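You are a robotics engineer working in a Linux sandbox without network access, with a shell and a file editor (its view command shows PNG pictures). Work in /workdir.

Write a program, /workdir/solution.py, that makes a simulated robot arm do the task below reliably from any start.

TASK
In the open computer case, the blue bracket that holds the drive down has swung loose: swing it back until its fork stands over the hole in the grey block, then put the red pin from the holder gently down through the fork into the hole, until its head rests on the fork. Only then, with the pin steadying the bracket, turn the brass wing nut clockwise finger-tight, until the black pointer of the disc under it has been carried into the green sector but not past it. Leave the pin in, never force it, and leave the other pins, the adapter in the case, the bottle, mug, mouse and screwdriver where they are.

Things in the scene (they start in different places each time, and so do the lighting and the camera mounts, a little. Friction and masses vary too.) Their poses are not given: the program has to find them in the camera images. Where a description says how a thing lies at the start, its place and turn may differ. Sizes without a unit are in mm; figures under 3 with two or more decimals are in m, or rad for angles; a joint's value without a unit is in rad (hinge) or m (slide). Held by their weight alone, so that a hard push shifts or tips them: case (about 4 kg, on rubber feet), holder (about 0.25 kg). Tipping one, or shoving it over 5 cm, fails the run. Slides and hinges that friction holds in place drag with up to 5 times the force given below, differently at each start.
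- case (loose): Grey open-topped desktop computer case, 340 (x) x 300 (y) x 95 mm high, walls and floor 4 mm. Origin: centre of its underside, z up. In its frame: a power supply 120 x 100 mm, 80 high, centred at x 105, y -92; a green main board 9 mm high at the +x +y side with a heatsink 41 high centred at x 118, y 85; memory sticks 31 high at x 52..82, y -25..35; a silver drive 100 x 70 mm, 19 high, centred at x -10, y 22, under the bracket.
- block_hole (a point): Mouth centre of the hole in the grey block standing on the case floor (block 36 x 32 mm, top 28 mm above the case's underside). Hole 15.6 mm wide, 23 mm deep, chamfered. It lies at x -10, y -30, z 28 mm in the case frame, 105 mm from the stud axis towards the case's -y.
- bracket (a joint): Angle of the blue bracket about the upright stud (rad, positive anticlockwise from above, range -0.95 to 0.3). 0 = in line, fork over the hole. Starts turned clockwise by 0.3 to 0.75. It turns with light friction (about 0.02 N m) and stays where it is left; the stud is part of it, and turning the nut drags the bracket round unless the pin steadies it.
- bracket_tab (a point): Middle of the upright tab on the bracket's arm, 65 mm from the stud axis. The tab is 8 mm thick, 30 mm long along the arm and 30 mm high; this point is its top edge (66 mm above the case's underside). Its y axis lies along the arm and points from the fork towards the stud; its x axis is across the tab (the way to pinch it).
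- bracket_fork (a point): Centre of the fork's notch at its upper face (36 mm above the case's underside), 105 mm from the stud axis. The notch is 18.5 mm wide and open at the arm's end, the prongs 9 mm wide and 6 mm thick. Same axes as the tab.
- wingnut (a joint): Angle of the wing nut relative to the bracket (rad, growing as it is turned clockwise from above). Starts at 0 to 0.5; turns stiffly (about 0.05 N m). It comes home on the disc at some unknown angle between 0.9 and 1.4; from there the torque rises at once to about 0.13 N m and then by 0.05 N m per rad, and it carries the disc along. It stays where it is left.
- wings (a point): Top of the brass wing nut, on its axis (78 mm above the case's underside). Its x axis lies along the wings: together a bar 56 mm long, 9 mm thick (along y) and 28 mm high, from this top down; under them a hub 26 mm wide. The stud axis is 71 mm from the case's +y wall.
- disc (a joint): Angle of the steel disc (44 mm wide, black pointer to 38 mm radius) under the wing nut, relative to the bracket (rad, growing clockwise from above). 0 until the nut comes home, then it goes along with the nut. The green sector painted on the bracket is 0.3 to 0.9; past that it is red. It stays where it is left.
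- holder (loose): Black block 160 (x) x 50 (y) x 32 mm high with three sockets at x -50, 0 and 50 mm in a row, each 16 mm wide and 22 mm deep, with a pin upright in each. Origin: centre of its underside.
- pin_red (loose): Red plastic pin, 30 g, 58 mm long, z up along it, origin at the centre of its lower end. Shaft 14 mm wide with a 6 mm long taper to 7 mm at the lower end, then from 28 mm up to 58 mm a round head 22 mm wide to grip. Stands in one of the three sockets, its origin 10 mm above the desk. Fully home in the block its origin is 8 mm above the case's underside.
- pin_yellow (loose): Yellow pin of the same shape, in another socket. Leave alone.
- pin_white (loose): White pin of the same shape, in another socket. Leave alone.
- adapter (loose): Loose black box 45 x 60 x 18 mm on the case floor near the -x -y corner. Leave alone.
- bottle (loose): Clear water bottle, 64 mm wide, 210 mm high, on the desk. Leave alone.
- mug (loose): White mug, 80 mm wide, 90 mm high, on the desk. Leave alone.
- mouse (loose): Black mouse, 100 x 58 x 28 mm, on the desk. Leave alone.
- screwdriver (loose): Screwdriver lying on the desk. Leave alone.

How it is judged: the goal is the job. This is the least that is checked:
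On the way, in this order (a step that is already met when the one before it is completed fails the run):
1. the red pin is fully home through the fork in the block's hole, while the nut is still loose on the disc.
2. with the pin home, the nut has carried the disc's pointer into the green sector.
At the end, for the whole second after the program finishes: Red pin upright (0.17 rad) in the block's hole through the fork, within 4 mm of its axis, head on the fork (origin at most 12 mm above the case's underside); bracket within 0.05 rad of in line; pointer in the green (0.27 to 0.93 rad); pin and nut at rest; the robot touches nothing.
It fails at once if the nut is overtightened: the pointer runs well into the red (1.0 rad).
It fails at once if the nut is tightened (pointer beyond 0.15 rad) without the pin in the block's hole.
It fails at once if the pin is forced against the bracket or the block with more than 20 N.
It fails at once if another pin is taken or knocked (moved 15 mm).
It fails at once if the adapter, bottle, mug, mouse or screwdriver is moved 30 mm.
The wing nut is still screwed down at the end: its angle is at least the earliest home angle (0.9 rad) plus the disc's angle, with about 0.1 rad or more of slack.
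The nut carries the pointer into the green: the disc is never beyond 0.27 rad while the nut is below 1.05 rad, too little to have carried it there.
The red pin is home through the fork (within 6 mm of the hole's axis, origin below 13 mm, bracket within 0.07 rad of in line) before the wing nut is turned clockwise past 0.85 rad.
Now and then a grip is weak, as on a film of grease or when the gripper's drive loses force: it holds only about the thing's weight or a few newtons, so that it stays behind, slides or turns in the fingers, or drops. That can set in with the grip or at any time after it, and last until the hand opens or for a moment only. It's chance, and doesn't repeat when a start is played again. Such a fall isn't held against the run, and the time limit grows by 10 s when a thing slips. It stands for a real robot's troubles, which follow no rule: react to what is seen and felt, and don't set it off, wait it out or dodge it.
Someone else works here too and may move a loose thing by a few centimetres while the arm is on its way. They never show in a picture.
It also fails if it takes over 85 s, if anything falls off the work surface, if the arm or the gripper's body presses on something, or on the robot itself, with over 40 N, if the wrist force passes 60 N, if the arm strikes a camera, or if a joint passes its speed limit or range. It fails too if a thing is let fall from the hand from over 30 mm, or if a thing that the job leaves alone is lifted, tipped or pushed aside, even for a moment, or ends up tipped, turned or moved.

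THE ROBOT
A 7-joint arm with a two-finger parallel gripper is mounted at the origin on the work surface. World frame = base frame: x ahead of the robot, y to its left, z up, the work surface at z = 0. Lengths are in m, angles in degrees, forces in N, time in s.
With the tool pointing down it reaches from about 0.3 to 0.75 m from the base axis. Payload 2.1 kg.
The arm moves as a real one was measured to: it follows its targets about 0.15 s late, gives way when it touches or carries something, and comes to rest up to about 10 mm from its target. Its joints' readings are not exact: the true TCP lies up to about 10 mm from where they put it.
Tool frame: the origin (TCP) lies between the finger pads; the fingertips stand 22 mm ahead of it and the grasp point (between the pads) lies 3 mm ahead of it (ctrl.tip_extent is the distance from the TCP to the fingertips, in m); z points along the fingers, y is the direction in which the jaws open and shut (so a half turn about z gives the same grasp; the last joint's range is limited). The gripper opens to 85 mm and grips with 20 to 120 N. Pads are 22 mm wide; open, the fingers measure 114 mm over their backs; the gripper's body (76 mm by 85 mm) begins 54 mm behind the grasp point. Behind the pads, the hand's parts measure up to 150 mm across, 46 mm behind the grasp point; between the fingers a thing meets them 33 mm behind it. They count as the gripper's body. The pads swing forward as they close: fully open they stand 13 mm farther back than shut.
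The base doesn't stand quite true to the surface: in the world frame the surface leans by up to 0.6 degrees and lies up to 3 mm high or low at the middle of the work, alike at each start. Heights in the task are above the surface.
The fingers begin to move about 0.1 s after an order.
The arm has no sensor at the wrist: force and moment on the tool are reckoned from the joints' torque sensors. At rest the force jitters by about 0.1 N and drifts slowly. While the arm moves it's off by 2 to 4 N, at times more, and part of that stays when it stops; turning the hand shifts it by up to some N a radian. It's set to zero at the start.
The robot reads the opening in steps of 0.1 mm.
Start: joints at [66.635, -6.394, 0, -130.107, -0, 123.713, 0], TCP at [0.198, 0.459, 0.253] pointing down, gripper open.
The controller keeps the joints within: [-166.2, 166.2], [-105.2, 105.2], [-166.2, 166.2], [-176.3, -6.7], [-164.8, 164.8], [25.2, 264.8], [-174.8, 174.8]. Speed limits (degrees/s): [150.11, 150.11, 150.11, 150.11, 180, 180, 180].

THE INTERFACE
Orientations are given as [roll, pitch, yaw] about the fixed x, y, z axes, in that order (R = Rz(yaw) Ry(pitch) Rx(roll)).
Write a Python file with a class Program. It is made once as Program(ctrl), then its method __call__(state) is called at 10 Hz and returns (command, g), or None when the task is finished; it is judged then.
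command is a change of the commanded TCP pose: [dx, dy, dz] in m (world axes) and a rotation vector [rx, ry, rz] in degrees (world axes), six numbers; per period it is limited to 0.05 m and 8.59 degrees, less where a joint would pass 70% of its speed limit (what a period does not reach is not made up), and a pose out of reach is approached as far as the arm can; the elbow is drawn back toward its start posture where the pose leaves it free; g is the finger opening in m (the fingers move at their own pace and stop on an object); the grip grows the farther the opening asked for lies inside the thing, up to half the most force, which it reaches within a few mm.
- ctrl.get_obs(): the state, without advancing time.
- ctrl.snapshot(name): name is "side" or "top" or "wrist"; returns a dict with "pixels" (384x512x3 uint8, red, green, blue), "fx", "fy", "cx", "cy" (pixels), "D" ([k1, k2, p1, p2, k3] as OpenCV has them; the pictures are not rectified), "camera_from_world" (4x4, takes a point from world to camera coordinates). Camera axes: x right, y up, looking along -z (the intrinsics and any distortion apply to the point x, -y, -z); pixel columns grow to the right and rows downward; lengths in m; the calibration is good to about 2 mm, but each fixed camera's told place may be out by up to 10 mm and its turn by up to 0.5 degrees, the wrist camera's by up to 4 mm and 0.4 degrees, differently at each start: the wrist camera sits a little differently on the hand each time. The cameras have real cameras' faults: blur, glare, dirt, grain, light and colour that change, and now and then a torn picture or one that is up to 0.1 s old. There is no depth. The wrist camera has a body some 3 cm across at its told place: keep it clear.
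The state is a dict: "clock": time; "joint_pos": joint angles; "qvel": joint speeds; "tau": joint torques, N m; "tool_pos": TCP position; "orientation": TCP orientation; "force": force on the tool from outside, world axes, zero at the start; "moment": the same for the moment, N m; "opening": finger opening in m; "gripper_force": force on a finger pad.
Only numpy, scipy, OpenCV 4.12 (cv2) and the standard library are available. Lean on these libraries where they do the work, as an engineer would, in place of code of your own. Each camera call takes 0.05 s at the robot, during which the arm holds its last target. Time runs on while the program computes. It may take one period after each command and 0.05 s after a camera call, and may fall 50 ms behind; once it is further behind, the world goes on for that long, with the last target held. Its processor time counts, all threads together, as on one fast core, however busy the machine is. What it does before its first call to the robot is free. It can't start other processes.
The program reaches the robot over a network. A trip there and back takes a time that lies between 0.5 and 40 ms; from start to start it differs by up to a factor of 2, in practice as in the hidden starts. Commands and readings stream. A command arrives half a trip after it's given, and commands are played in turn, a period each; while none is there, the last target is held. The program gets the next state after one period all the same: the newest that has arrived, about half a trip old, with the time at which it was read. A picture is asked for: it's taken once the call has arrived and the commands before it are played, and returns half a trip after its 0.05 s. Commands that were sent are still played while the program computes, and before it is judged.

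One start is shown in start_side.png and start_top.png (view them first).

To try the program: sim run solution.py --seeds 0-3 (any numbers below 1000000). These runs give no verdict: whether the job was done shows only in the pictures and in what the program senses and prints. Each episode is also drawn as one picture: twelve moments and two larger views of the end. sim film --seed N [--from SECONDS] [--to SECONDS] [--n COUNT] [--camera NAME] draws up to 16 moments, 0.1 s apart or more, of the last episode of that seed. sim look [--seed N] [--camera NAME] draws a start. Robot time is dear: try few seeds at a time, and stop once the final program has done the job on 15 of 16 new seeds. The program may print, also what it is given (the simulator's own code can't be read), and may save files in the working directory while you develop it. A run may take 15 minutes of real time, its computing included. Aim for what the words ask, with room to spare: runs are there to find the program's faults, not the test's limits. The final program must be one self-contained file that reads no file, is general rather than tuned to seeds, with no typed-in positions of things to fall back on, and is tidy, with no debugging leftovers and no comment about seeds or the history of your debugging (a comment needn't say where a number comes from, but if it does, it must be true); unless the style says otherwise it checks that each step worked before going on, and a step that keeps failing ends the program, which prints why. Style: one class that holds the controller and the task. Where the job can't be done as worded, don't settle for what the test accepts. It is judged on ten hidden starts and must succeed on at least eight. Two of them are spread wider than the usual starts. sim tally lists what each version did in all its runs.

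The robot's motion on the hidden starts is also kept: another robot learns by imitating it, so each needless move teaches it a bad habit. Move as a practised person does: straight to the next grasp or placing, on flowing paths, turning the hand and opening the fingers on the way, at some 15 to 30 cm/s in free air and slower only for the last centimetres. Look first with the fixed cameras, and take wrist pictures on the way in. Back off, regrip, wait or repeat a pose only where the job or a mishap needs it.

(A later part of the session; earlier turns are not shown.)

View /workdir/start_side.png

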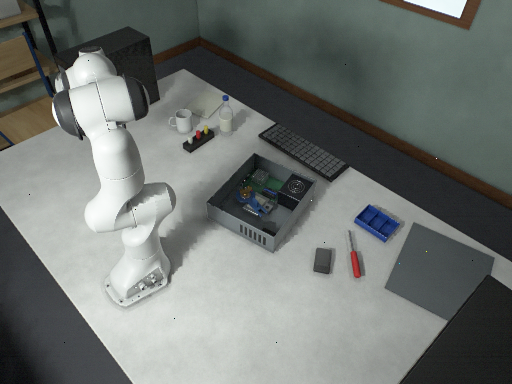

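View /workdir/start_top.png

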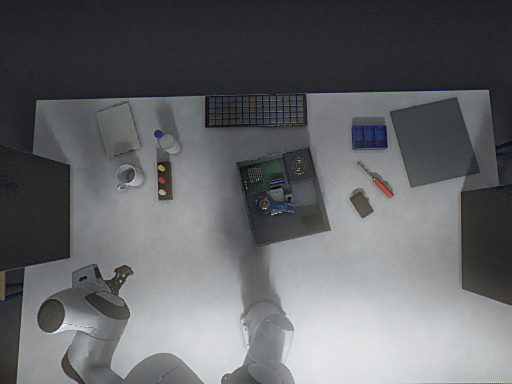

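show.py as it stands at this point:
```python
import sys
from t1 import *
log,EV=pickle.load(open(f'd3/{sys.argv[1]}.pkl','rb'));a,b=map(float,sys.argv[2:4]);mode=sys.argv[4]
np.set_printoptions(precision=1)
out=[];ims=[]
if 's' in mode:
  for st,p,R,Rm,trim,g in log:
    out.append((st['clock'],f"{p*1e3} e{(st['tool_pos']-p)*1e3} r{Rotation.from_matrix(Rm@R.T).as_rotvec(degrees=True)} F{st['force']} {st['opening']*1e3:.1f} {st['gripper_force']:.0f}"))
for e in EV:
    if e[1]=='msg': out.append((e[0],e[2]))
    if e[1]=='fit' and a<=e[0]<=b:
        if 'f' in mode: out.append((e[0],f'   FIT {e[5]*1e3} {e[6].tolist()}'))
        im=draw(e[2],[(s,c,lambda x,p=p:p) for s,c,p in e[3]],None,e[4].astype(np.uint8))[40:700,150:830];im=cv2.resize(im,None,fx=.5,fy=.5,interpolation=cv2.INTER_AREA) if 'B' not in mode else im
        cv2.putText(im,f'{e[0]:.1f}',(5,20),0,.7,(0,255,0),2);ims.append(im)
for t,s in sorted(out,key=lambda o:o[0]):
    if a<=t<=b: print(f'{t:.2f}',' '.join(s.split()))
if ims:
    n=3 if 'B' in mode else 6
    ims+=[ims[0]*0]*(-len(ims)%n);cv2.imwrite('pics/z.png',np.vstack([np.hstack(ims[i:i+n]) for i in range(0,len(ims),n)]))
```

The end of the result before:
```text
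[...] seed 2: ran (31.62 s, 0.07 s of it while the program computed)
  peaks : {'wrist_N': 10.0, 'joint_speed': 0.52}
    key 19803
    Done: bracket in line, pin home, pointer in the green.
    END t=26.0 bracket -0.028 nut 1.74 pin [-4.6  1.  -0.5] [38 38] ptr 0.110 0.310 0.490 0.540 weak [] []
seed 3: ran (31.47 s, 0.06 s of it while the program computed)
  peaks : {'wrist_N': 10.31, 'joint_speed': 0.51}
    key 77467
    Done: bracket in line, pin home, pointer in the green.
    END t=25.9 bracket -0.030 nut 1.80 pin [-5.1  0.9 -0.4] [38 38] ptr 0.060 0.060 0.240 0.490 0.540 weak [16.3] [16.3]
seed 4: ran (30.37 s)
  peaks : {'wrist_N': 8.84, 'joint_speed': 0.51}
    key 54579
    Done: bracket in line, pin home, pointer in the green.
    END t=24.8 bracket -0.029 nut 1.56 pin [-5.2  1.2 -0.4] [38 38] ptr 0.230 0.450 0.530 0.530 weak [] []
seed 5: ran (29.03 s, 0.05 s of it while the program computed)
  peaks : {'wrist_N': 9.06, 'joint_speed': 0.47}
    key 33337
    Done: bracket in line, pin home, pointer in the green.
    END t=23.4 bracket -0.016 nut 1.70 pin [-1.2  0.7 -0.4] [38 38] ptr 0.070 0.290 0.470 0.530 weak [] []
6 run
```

```bash
cd /workdir; python3 show.py 94512 8.5 17.5 sf | cut -c1-130| awk 'NR%2==0 || /FIT|pointer/'; echo; python3 show.py 77467 14.5 26 sf | cut -c1-130
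```

```text
8.62 [486.9 273.2 204.8] e[ -1. -73.4 6.1] r[-0.7 0.1 1.9] F[0.3 1.8 2. ] 42.0 0
8.82 [483.1 329.5 194.8] e[ -0.4 -71.9 14.2] r[-0.4 -0.4 1.9] F[-1. -0.9 0.3] 42.0 0
8.93 FIT [482.2 347.2 52.9 436.4] [[0, 32], [15, 67]]
8.93 FIT [499.1 347.2 52.9 372.5] [[34, 35], [36, 67]]
9.11 [481.9 346.6 156. ] e[ -4. -13.6 42. ] r[ 0. -0.6 1.5] F[-2.2 1.6 0.9] 42.0 0
9.31 [490.5 339.6 125.1] e[-12.3 6. 46.7] r[-0.8 0.7 2. ] F[0.5 2.2 1.4] 42.0 0
9.31 FIT [481.8 348. 53. 409.7] [[0, 40], [0, 70]]
9.31 FIT [498.4 332.3 53.2 381.1] [[40, 40], [67, 70]]
9.59 [497.1 333.4 104.2] e[-14.7 13.7 23.5] r[-1. 1.5 1.2] F[-0.6 4. 0.9] 42.0 0
9.69 FIT [498.7 332.5 53.6 387.7] [[51, 51], [58, 70]]
9.97 [498.6 332.5 90.5] e[ 0.8 -0.6 11.2] r[-0.7 0.9 -1. ] F[-0.6 -0.3 -1.7] 42.0 0
10.07 FIT [497.6 332.4 56.5 377.2] [[57, 57], [42, 69]]
10.36 [497.6 332.4 79.3] e[ 1.3 0.6 11.6] r[-0.4 0.1 -0.2] F[1.1 0.5 0.6] 42.0 0
10.56 [497.6 332.4 73.5] e[ 0.5 -0.1 11. ] r[-0.3 -0.2 -0.2] F[0.6 1.9 0.8] 42.0 0
10.76 [497.6 332.4 72.5] e[ 0. -0.8 4.8] r[-0.3 -0.4 -0.1] F[ 1.1 -0.1 0.3] 42.0 0
10.96 [497.6 332.4 72.5] e[ 0.4 -1.3 0.1] r[-0.3 -0.5 -0.1] F[ 1.3 1.1 -0.2] 32.4 0
11.16 [497.6 332.4 76.5] e[ 0.7 -1.1 -4.1] r[-0.4 -0.6 0. ] F[0.5 1.1 3.8] 19.8 59
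11.36 [497.6 332.4 89.5] e[ 0.5 -0.8 -17.2] r[-0.4 -0.6 0.1] F[1.7 0.4 0.1] 21.1 20
11.56 [497.6 332.4 116.4] e[ 0.6 -0.8 -37.9] r[ 0.2 -0.7 -0.2] F[-0. 1.3 -1.6] 21.2 19
11.76 [497.6 331.2 166.3] e[ 2.6 2.6 -65.1] r[ 1. -1.4 -0.7] F[ 0.7 1.7 -3.3] 21.2 19
11.96 [498.5 295.3 203.6] e[ 0.6 36.1 -59.6] r[ 0.8 -1.4 -0.9] F[ 1.2 1.6 -1.1] 21.2 19
12.16 [500.1 237.5 205. ] e[-0.1 76.2 -4.8] r[-0. -1. -1.] F[0.9 3. 0.2] 21.2 19
12.36 [501.6 179.6 205. ] e[ 5.4 73.8 4.3] r[-1. 0.4 -1.3] F[0.3 1.1 0.5] 21.2 19
12.56 [503.2 121.7 205. ] e[ 4.2 69. -5.6] r[-1.4 2.3 -1.2] F[ 1. 1.3 -0.1] 21.2 19
12.76 [504.7 63.7 205. ] e[ 1.2 69.6 -2.5] r[-0.9 2.4 -1. ] F[-1.5 1.8 0.7] 21.2 19
12.96 [506.3 5.8 205. ] e[-1.7 68.4 -1.6] r[ 0. 1.3 -0.8] F[1.8 1.9 0.1] 21.2 19
13.16 [507.8 -52.1 205. ] e[-4.3 68.9 -2. ] r[ 0.6 0.1 -0.7] F[-1.1 1. -0.7] 21.2 19
13.36 [ 509.3 -110. 205. ] e[-6.6 70.1 -1.4] r[ 0.7 -0.7 -0.7] F[1.4 0.8 0. ] 21.2 19
13.56 [ 510.9 -167.9 204.5] e[-10.4 72.8 2.4] r[ 0.8 -1.4 -0.7] F[ 0.2 0.9 -0.9] 21.2 19
13.76 [ 511.6 -207.8 190.4] e[-5.3 56.3 20.2] r[ 0.4 -2.3 -0.6] F[ 1.6 2.5 -1.3] 21.2 19
13.76 FIT [ 0.4 -0.2 15.9] [[24, 35]]
13.76 FIT [ 527.6 -112. 6. -153.4 -148. -47.2] [[5, 20], [125, 139], [14, 16], [0, 5], [45, 45]]
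14.04 [ 511.6 -215.4 161.8] e[-0.7 11.7 35.1] r[-0.1 -1.5 -0.1] F[1. 1.8 1.3] 21.2 19
14.14 FIT [ 0.1 0.2 15.8] [[28, 34]]
14.14 FIT [ 527.9 -112.2 5.8 -153.5 -150.2 -90. ] [[1, 9], [90, 95], [20, 20], [5, 6], [33, 34]]
14.32 [ 511.6 -215.9 140.6] e[-3.8 -2. 20.4] r[0.4 1.3 0.3] F[ 0.2 0.4 -1.2] 21.2 19
14.53 [ 511.5 -216. 125.6] e[-0.7 -0.8 20.9] r[0.4 1.7 0.6] F[ 0.3 1.7 -0.3] 21.2 19
14.53 FIT [ 0.2 0.2 16. ] [[28, 34]]
14.53 FIT [ 528. -112.3 5.6 -156.8 -152.9 -131.3] [[7, 12], [78, 91], [12, 21], [7, 7], [28, 28]]
14.81 [ 511.4 -216.1 115.6] e[ 0.9 -1.9 13.8] r[0.2 1.1 0.4] F[1.1 1. 0.4] 21.2 19
15.01 [ 511.4 -216.1 108.6] e[ 0.3 -1.2 12.4] r[0.1 0.4 0.2] F[ 0.8 -0.8 0.3] 21.2 19
15.21 [ 511.4 -216.1 105.6] e[-0.5 -0.3 7.3] r[ 0. -0.1 0.2] F[ 0.7 0.5 -0.2] 21.2 19
15.41 [ 511.4 -216.1 101.2] e[-0.5 0.3 5.9] r[ 0. -0.3 0.2] F[ 1. 1.2 -0.1] 21.2 19
15.61 [ 511.4 -216.1 96.8] e[-0.1 0.7 7.4] r[ 0.2 -0.4 0.2] F[ 0.4 0.1 -0.6] 21.2 19
15.81 [ 511.4 -216.1 92.4] e[-0.4 1.1 7.4] r[ 0.3 -0.3 0.2] F[ 0.2 1.3 -0.8] 21.2 19
16.01 [ 511.2 -215.5 88. ] e[-0.3 0.8 7.1] r[ 0.4 -0.2 0.2] F[-1.1 0.3 1. ] 21.2 19
16.21 [ 511. -214.9 83.6] e[-0.1 0.5 7.1] r[ 0.5 -0.2 0.2] F[-0.3 0. 1.2] 21.2 19
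16.41 [ 511.3 -214. 79.2] e[0.3 0.6 7.3] r[ 0.5 -0.3 0.3] F[ 0.3 -0.4 0.9] 21.2 19
16.61 [ 511.7 -213.3 74.8] e[0.4 0.5 7.4] r[ 0.6 -0.4 0.3] F[-0.2 0.5 1.5] 19.8 59
16.81 [ 512. -213.1 70.4] e[0.2 0.1 7.7] r[ 0.6 -0.4 0.2] F[-1.3 -1.8 1.5] 19.8 59
17.01 [ 512.2 -213.1 68.5] e[ 0.1 -0.1 5.8] r[ 0.6 -0.4 0.1] F[-2.7 -1. 7. ] 19.8 59
17.11 FIT [ 0.3 0.3 16.7] [[20, 30]]
17.39 [ 512.2 -213.1 68.5] e[0.2 0.7 4.9] r[ 0.6 -0.4 0.1] F[0. 0.3 1.4] 29.4 0

14.53 [ 544.2 -196.9 164.4] e[-4.8 7.6 32.9] r[-1. -1.8 -0.9] F[-1.3 -1.9 -1.4] 20.0 59
14.63 [ 544.4 -197.8 152.3] e[-1.8 3. 35.4] r[-0.9 -1.1 -0.7] F[-2.9 -0.7 -3.1] 20.0 59
14.73 [ 544.2 -198.3 142.8] e[-1.1 1.7 32. ] r[-0.5 -0.1 -0.1] F[-0.7 -0.8 -0.7] 20.0 59
14.73 FIT [ 0.9 -0.4 16. ] [[29, 33]]
14.73 FIT [541.1 -92.8 5.3 26.3 20.3 44.7] [[13, 13], [90, 95], [23, 23], [4, 6], [30, 31]]
14.92 [ 544.1 -198.6 134.1] e[-3. -0.8 16.2] r[0.1 1.5 0.5] F[-1.1 -1.2 -3.5] 20.0 59
15.02 [ 544.1 -198.6 127.2] e[-2.1 -1.3 17.2] r[0.2 1.6 0.7] F[-1.7 -1.6 -2.3] 20.0 59
15.12 [ 544.1 -198.6 122.8] e[-1.3 -1.2 17.2] r[0.3 1.5 0.7] F[ 0.1 -2.1 -1.4] 20.0 59
15.12 FIT [ 1.1 -0.6 16.4] [[30, 34]]
15.12 FIT [540.9 -92.5 5.8 27.2 21. 39.7] [[6, 11], [80, 93], [24, 24], [4, 8], [26, 26]]
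15.30 [ 544.1 -198.6 118. ] e[-0.2 -1.6 11. ] r[0.3 1.2 0.4] F[-0.8 -0.3 -2.4] 20.0 59
15.40 [ 544.1 -198.6 114.1] e[ 0.2 -1.8 11.3] r[0.2 1. 0.4] F[ 0.1 -1.6 -1.8] 20.0 59
15.50 [ 544.1 -198.6 110.2] e[ 0.6 -1.4 12.5] r[0.2 0.6 0.4] F[ 0.5 -0.9 -2.7] 20.0 59
15.60 [ 544.1 -198.6 108.2] e[ 0.4 -0.9 11.1] r[0.2 0.3 0.4] F[-1. -0.3 -0.9] 20.0 59
15.70 [ 544.1 -198.6 106.2] e[-0.1 -0.3 9.1] r[0.2 0. 0.4] F[ 2. -1. -1.6] 20.0 59
15.80 [ 544.1 -198.6 104. ] e[-0.4 0.1 7.4] r[ 0.2 -0.2 0.4] F[ 1.5 -1.7 0.1] 20.0 59
15.90 [ 544.1 -198.6 101.8] e[-0.4 0.5 6.7] r[ 0.2 -0.3 0.4] F[-0.8 -1.6 -0.7] 20.0 59
16.00 [ 544.1 -198.6 99.6] e[-0.2 0.8 6.8] r[ 0.3 -0.4 0.4] F[ 0.3 -1.7 -0.6] 20.0 59
16.10 [ 544.1 -198.6 97.4] e[0.1 1. 7.2] r[ 0.3 -0.5 0.4] F[-0.5 -1.9 -1.6] 20.0 58
16.20 [ 544.1 -198.6 95.2] e[0.2 1.2 7.4] r[ 0.4 -0.5 0.4] F[-0.6 -1.4 -0.9] 21.6 7
16.30 [ 544.1 -198.6 93. ] e[0.1 1.4 7.3] r[ 0.5 -0.4 0.3] F[-0.8 -1.1 -0.2] 21.8 3
16.40 [ 544.1 -198.6 90.8] e[0. 1.7 7.2] r[ 0.6 -0.4 0.2] F[-0.6 -1.5 -0.6] 19.7 59
16.50 [ 544.1 -197.8 88.6] e[0. 1.2 7.1] r[ 0.6 -0.4 0. ] F[-1.2 -0.9 -1.2] 19.7 59
16.60 [ 544.1 -197.2 86.4] e[0. 0.9 7.1] r[ 0.7 -0.3 -0.2] F[-1.5 -0.1 -2.8] 19.7 59
16.70 [ 544.1 -196.8 84.2] e[0. 0.7 7.1] r[ 0.6 -0.3 -0.3] F[-1.4 -1.3 -2.1] 19.7 59
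16.80 [ 544.2 -196.4 82. ] e[0.1 0.7 7.2] r[ 0.6 -0.3 -0.3] F[-2.8 -2.6 -2.2] 19.7 59
16.90 [ 544.2 -196.2 79.8] e[0. 0.3 7.4] r[ 0.5 -0.2 -0.3] F[-2.2 -1.1 -1. ] 19.7 59
17.00 [ 544.3 -196. 77.6] e[0. 0.3 7.4] r[ 0.5 -0.2 -0.3] F[-1.5 -1.1 -0.9] 19.7 59
17.10 [ 544.3 -195.8 75.4] e[0. 0.2 7.4] r[ 0.4 -0.1 -0.3] F[-0.6 -1.5 -0.2] 19.7 59
17.20 [ 544.3 -195.7 73.2] e[0. 0.1 7.4] r[ 0.4 -0.1 -0.3] F[ 0. -0.6 -0.1] 19.7 59
17.30 [ 544.3 -195.7 71. ] e[0. 0.1 7.5] r[ 0.4 -0.1 -0.3] F[-0.4 -1.5 -0.1] 19.7 59
17.40 [ 544.4 -195.6 68.8] e[0. 0.1 7.5] r[ 0.4 -0.1 -0.3] F[-2.3 -0.8 0.5] 19.7 59
17.50 [ 544.4 -195.6 70. ] e[0.1 0. 5.3] r[ 0.3 -0.1 -0.3] F[-3.6 -0.6 7. ] 19.7 60
17.60 [ 544.4 -195.6 70. ] e[0.1 0. 5.3] r[ 0.4 -0.1 -0.3] F[-3.8 -0.5 8.4] 19.7 60
17.60 FIT [ 0.3 -0.8 19.4] [[29, 38]]
17.78 [ 544.4 -195.6 70. ] e[0.1 0. 5.2] r[ 0.3 -0.1 -0.3] F[-3.6 -0.2 9. ] 19.7 60
17.88 [ 544.4 -195.6 70. ] e[-0. 0.7 4.5] r[ 0.4 -0.1 -0.3] F[-0.5 0.6 -0.9] 29.3 0
17.98 [ 544.4 -195.6 74. ] e[-0.1 3. -1.5] r[ 0.5 -0.1 -0.3] F[-0.5 -0.6 -0.7] 37.9 0
18.08 [ 544.4 -195.6 80. ] e[ 0.1 3.8 -8.3] r[ 0.5 -0.1 -0.3] F[-0.4 -1.4 -1.4] 38.0 0
18.18 [ 544.4 -195.6 87. ] e[ -0.3 3.2 -15.5] r[ 0.5 -0.1 -0.3] F[ 0.7 -2.5 -1. ] 38.0 0
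18.28 [ 544.4 -195.6 97.9] e[ -1.2 1.9 -25.9] r[ 0.3 -0. -0.3] F[ 1.2 -2.3 -1.3] 38.0 0
18.38 [ 544.4 -195.4 111.9] e[ -0.3 0.3 -35.4] r[-0. -0.3 2.4] F[ 0.6 -1.8 -2. ] 38.0 0
18.48 [ 544.4 -194.5 124.8] e[ 2.6 -2. -39.5] r[-0.5 -1. 7.6] F[-0.8 -1.1 -3.5] 38.0 0
18.58 [ 544.2 -189.7 137.7] e[ 5. -7.3 -39.9] r[-0.8 -1.6 14.4] F[-0.7 -0.2 -4. ] 34.0 0
18.68 [ 543.8 -178.6 143.9] e[ 5.5 -17.8 -30.9] r[-0.9 -1.8 19.2] F[-0.6 0.7 -2.9] 34.0 0
18.78 [ 543.4 -164.8 145.5] e[ 5.3 -29.6 -16.8] r[-0.9 -1.8 21.8] F[-0.2 -1.4 -3.2] 34.0 0
18.88 [ 542.9 -151.9 145.7] e[ 5.5 -35.1 -4.3] r[-0.8 -1.7 22.9] F[-0.1 -3.4 -1.4] 34.0 0
18.98 [ 542.5 -138. 145.7] e[ 5.8 -35.1 1.6] r[-0.8 -1.5 23.5] F[-2.3 -2.2 -1.8] 34.0 0
19.08 [ 542. -125.2 145.5] e[ 5.6 -31.1 1.2] r[-0.7 -1.1 23.8] F[-0.4 -0.4 -2. ] 34.0 0
19.08 FIT [540.9 -92.8 5.7 24.8 20.7 16.1] [[20, 27], [120, 125], [0, 0], [3, 6], [38, 45]]
19.27 [ 541.5 -111.5 144.2] e[ 4. -20.4 -2. ] r[-0.8 -0.3 19.5] F[-0.3 -1.6 -0.3] 34.0 0
19.37 [541.1 -99.9 138.9] e[ 3.9 -26.6 3.2] r[-0.8 -0.2 22. ] F[-1.3 -3.3 -2.6] 34.0 0
19.47 [540.7 -94.2 128.6] e[ 3.4 -24.2 13.2] r[-0.8 -0. 23. ] F[ 0.6 -3.7 -3. ] 34.0 0
19.47 FIT [540.6 -92.2 6. 25.4 21. -17.7] [[50, 70], [122, 131], [0, 0], [0, 2], [33, 43]]
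19.65 [540.6 -93.4 124.7] e[ 1.7 -1.7 12.6] r[-0.8 0.6 14.8] F[ 1.2 -0.5 -0.9] 34.0 0
19.75 [540.6 -93.3 124.7] e[ 0.9 3.1 10.5] r[-0.8 0.8 11.3] F[ 0.7 -2.3 -0.3] 34.0 0
19.85 [540.5 -92.2 117.6] e[ 0.4 2.6 12.9] r[-0.8 1.1 7. ] F[ 0.9 -1.5 -0.2] 34.0 0
19.85 FIT [540.5 -91.5 5.6 26.6 23. -23. ] [[49, 62], [118, 135], [2, 2], [0, 0], [26, 35]]
20.03 [540.5 -91.7 109.6] e[-0.1 1.2 13.7] r[-0.9 1.3 2.4] F[-1.4 -0.7 -0.4] 34.0 0
20.13 [540.5 -91.5 103.6] e[ 0.2 0.9 18.8] r[-0.9 1.2 1.5] F[-0.9 -2.3 -1. ] 34.0 0
20.23 [540.4 -91.4 98.5] e[ 0.7 0.5 20. ] r[-1. 1.2 0.9] F[-2.3 -2.3 -0.7] 34.0 0
20.23 FIT [540.4 -91.3 5.5 25.5 21.7 -24.5] [[63, 70], [133, 149], [1, 1], [0, 0], [20, 31]]
20.41 [540.4 -91.3 93.5] e[ 0.8 -0.1 11.5] r[-1.1 1.3 0.4] F[ 0.1 -0.8 -2.8] 34.0 0
20.51 [540.4 -91.3 90.5] e[ 1.4 -0.4 9.7] r[-1.2 1.2 0.3] F[ 0.3 -1.5 -2.2] 34.0 0
20.61 [540.4 -91.3 87.5] e[ 1.8 -0.7 9.2] r[-1.3 0.9 0.3] F[ 1.2 -2.2 -0.5] 34.0 0
20.71 [540.4 -91.3 84.5] e[ 1.2 -1.7 8.8] r[-1.3 0.7 0.2] F[-0.5 -1.8 -0.4] 34.0 0
20.81 [540.4 -91.3 84.5] e[ 0.4 -3.2 6. ] r[-1.4 0.5 0. ] F[-0.4 -1.8 -1.6] 34.0 0
20.91 [540.4 -91.3 84.5] e[-0.3 -3.8 3.4] r[-1.2 0.2 -0.3] F[ 1.4 -1.8 -1.8] 34.0 0
21.01 [540.4 -91.3 84.5] e[-0.7 -3.2 1.2] r[-1. 0. -0.6] F[ 1.2 -1.3 -2.1] 34.0 0
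21.11 [540.4 -91.3 84.5] e[-0.7 -2.1 0.3] r[-0.6 -0.1 -0.9] F[-0.4 -1.7 -1.4] 34.0 0
21.21 [540.4 -91.3 84.5] e[-0.3 -0.9 0.3] r[-0.3 -0.2 -1. ] F[-0.6 -2.4 -1. ] 34.0 0
21.31 [540.4 -91.3 84.5] e[-0.2 -0.1 0.2] r[-0.1 -0.3 -0.9] F[-0.1 -2.8 -0.1] 34.0 0
21.41 [540.4 -91.3 84.5] e[-0.1 0.4 0.1] r[ 0.1 -0.3 -0.7] F[ 0.8 -3.8 -0.9] 24.4 0
21.51 [540.4 -91.3 84.5] e[-0.1 0.6 0. ] r[ 0.2 -0.3 -0.4] F[ 0.7 -3.3 -0.9] 9.5 0
21.61 [540.4 -91.3 84.5] e[-0. 0.7 0.1] r[ 0.2 -0.3 -0.4] F[-2.6 -3.5 3.9] 7.6 62
21.71 [540.4 -91.3 84.5] e[-0. 0.7 0.1] r[ 0.3 -0.3 1.6] F[-2.3 -3.1 4.2] 7.6 62
21.81 [540.4 -91.3 84.5] e[-0.1 0.6 0.1] r[ 0.3 -0.3 5.6] F[-2.3 -2.9 5.1] 7.6 62
21.91 [540.4 -91.3 84.5] e[-0.1 0.6 0.1] r[ 0.3 -0.4 11.6] F[-2.3 -2.6 5.4] 7.6 62
22.01 [540.4 -91.3 84.5] e[-0.1 0.6 0.1] r[ 0.4 -0.4 16.7] F[-2.5 -2.9 4.4] 7.6 62
22.11 [540.4 -91.3 84.5] e[-0.1 0.6 0.1] r[ 0.4 -0.4 19.6] F[-3.7 -3.4 3.2] 7.6 62
22.21 [540.4 -91.3 84.5] e[-0.1 0.6 0.1] r[ 0.5 -0.5 20.9] F[-3.6 -1.7 5.6] 7.6 62
22.31 [540.4 -91.3 84.5] e[-0. 0.6 0.1] r[ 0.6 -0.5 21.4] F[-2.2 -1.1 4.7] 7.6 62
22.41 [540.4 -91.3 84.5] e[0. 0.7 0.2] r[ 0.6 -0.6 21.6] F[-4. -1.4 0.4] 7.6 61
22.51 [540.4 -91.3 84.5] e[0. 0.7 0.2] r[ 0.6 -0.6 21.7] F[-2.4 -2.8 -0.3] 7.6 61
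22.61 [540.4 -91.3 84.5] e[0.1 0.8 0.2] r[ 0.6 -0.6 21.7] F[-2.4 -3.8 -0.8] 7.6 61
22.71 [540.4 -91.3 84.5] e[0.1 0.8 0.2] r[ 0.7 -0.6 21.7] F[-2. -1.5 0.1] 7.6 61
22.81 [540.4 -91.3 84.5] e[0.1 0.9 0.2] r[ 0.7 -0.6 21.7] F[-3.5 -0.3 -0.3] 7.6 61
22.91 [540.4 -91.3 84.5] e[0.1 0.9 0.2] r[ 0.7 -0.6 21.7] F[-1.7 -2.2 0.2] 7.6 61
22.91 FIT [ 540.4 -90.3 5.5 25.5 21.7 -961.6] [[33, 34], [35, 46]]
22.91 pointer 0.06000000000000019
23.08 [540.4 -91.3 84.5] e[0.2 1. 0.2] r[ 0.8 -0.6 17.4] F[-0.9 -2.3 -0.5] 7.6 61
23.18 [540.4 -91.3 84.5] e[0.2 0.9 0.2] r[ 0.9 -0.7 15.3] F[-1.6 -1.1 -0.5] 7.6 61
23.28 [540.4 -91.3 84.5] e[0.3 0.9 0.2] r[ 1. -0.7 14.4] F[-0.7 -2.7 -1.2] 7.6 61
23.28 FIT [ 540.6 -90.2 5.5 25.5 21.7 -1294. ] [[33, 34], [35, 45]]
23.28 pointer 0.06000000000000019
23.46 [540.4 -91.3 84.5] e[0.4 1. 0.2] r[ 0.9 -0.7 14.4] F[-1.6 -2.2 -1.1] 7.6 61
23.56 [540.4 -91.3 84.5] e[0.4 0.9 0.2] r[ 1. -0.7 18. ] F[-2.4 -2.3 -1.1] 7.6 61
23.66 [540.4 -91.3 84.5] e[0.4 0.9 0.2] r[ 1.1 -0.7 17.9] F[-1.1 -1.4 -0.3] 7.6 61
23.66 FIT [ 540.6 -90. 5.5 25.5 21.8 -1520.4] [[32, 34], [37, 45]]
23.66 pointer 0.24000000000000035
23.83 [540.4 -91.3 84.5] e[0.5 0.8 0.2] r[ 1.2 -0.6 11. ] F[-3.1 -1.6 1.7] 7.6 61
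23.93 [540.4 -91.3 84.5] e[0.6 0.8 0.2] r[ 1.3 -0.6 8.3] F[-2. -1.2 0.2] 7.6 61
24.03 [540.4 -91.3 84.5] e[0.6 0.8 0.2] r[ 1.3 -0.5 5.9] F[-1.6 -2.2 0.3] 7.6 61
24.03 FIT [ 540.8 -89.8 5.4 25.5 21.8 -1768.4] [[32, 35], [39, 45]]
24.03 pointer 0.49000000000000055
24.21 [540.4 -91.3 84.5] e[0.7 0.8 0.2] r[ 1.4 -0.5 3.4] F[-3.5 -1.5 -0.4] 7.6 61
24.31 [540.4 -91.3 84.5] e[0.7 0.8 0.2] r[ 1.4 -0.5 -0.2] F[-3.9 -0.9 -0.3] 7.6 61
24.41 [540.4 -91.3 84.5] e[0.7 0.8 0.2] r[ 1.4 -0.4 -1.6] F[-3.1 -1. -0.1] 7.6 61
24.51 [540.4 -91.3 84.5] e[0.7 0.8 0.2] r[ 1.4 -0.4 -2.3] F[-3.4 -2. 0. ] 7.6 61
24.61 [540.4 -91.3 84.5] e[0.7 0.8 0.2] r[ 1.4 -0.4 -2.8] F[-3.6 -2.4 0.7] 7.6 61
24.71 [540.4 -91.3 84.5] e[0.7 0.8 0.2] r[ 1.5 -0.4 -3.2] F[-4.8 -2.8 2.1] 7.6 61
24.81 [540.4 -91.3 84.5] e[0.7 0.7 0.1] r[ 1.6 -0.4 -3.4] F[-5. -3.1 1.9] 7.6 61
24.91 [540.4 -91.3 84.5] e[0.7 0.7 0.1] r[ 1.6 -0.4 -2.8] F[-5.8 -2.8 2.6] 7.6 61
25.01 [540.4 -91.3 84.5] e[0.7 0.7 0.1] r[ 1.6 -0.3 -2.2] F[-5.7 -2.2 3.7] 7.6 62
25.11 [540.4 -91.3 84.5] e[ 0.8 2.1 -0.4] r[ 1.8 -0.3 -1.7] F[-2.6 -1. -1.6] 17.2 0
25.21 [540.4 -91.3 89.7] e[ 1. 4. -5.9] r[ 1.9 -0.3 -1.5] F[-1.8 -1.8 -1.5] 32.1 0
25.31 [540.4 -91.3 102.1] e[ 1.3 4.4 -18.3] r[ 2. -0.3 -1.5] F[-1.6 -2. -1.9] 34.0 0
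25.41 [540.4 -91.3 116.9] e[ 1.1 3.5 -33.1] r[ 1.9 -0.3 -1.3] F[-2. -1.7 -1.8] 34.0 0
25.51 [540.4 -91.3 129.3] e[ 1.2 2.2 -42.5] r[ 1.5 -0.3 -0.6] F[-2.1 -2.2 -4.4] 34.0 0
25.61 [540.4 -91.3 134.5] e[ 1.3 1.7 -37. ] r[ 1.1 -0.3 0.2] F[-1.5 -2.9 -4.4] 34.0 0
25.71 [540.4 -91.3 134.5] e[ 1.1 1.6 -19.9] r[ 0.7 -0.5 0.9] F[-0.9 -2.5 -1.3] 34.0 0
25.81 [540.4 -91.3 134.5] e[-0. 1.7 -3.4] r[ 0.5 -0.5 1.2] F[ 0. -1.1 -1.5] 34.0 0
25.91 [540.4 -91.3 141.8] e[-1.5 1.8 -2.1] r[ 0.3 -0.4 1.2] F[-1.9 -2.8 -0.5] 34.0 0
25.91 FIT [ 540.1 -90.5 5.5 25.5 5.2 -1817.7] [[59, 65], [80, 101]]
25.91 pointer 0.5400000000000006
```

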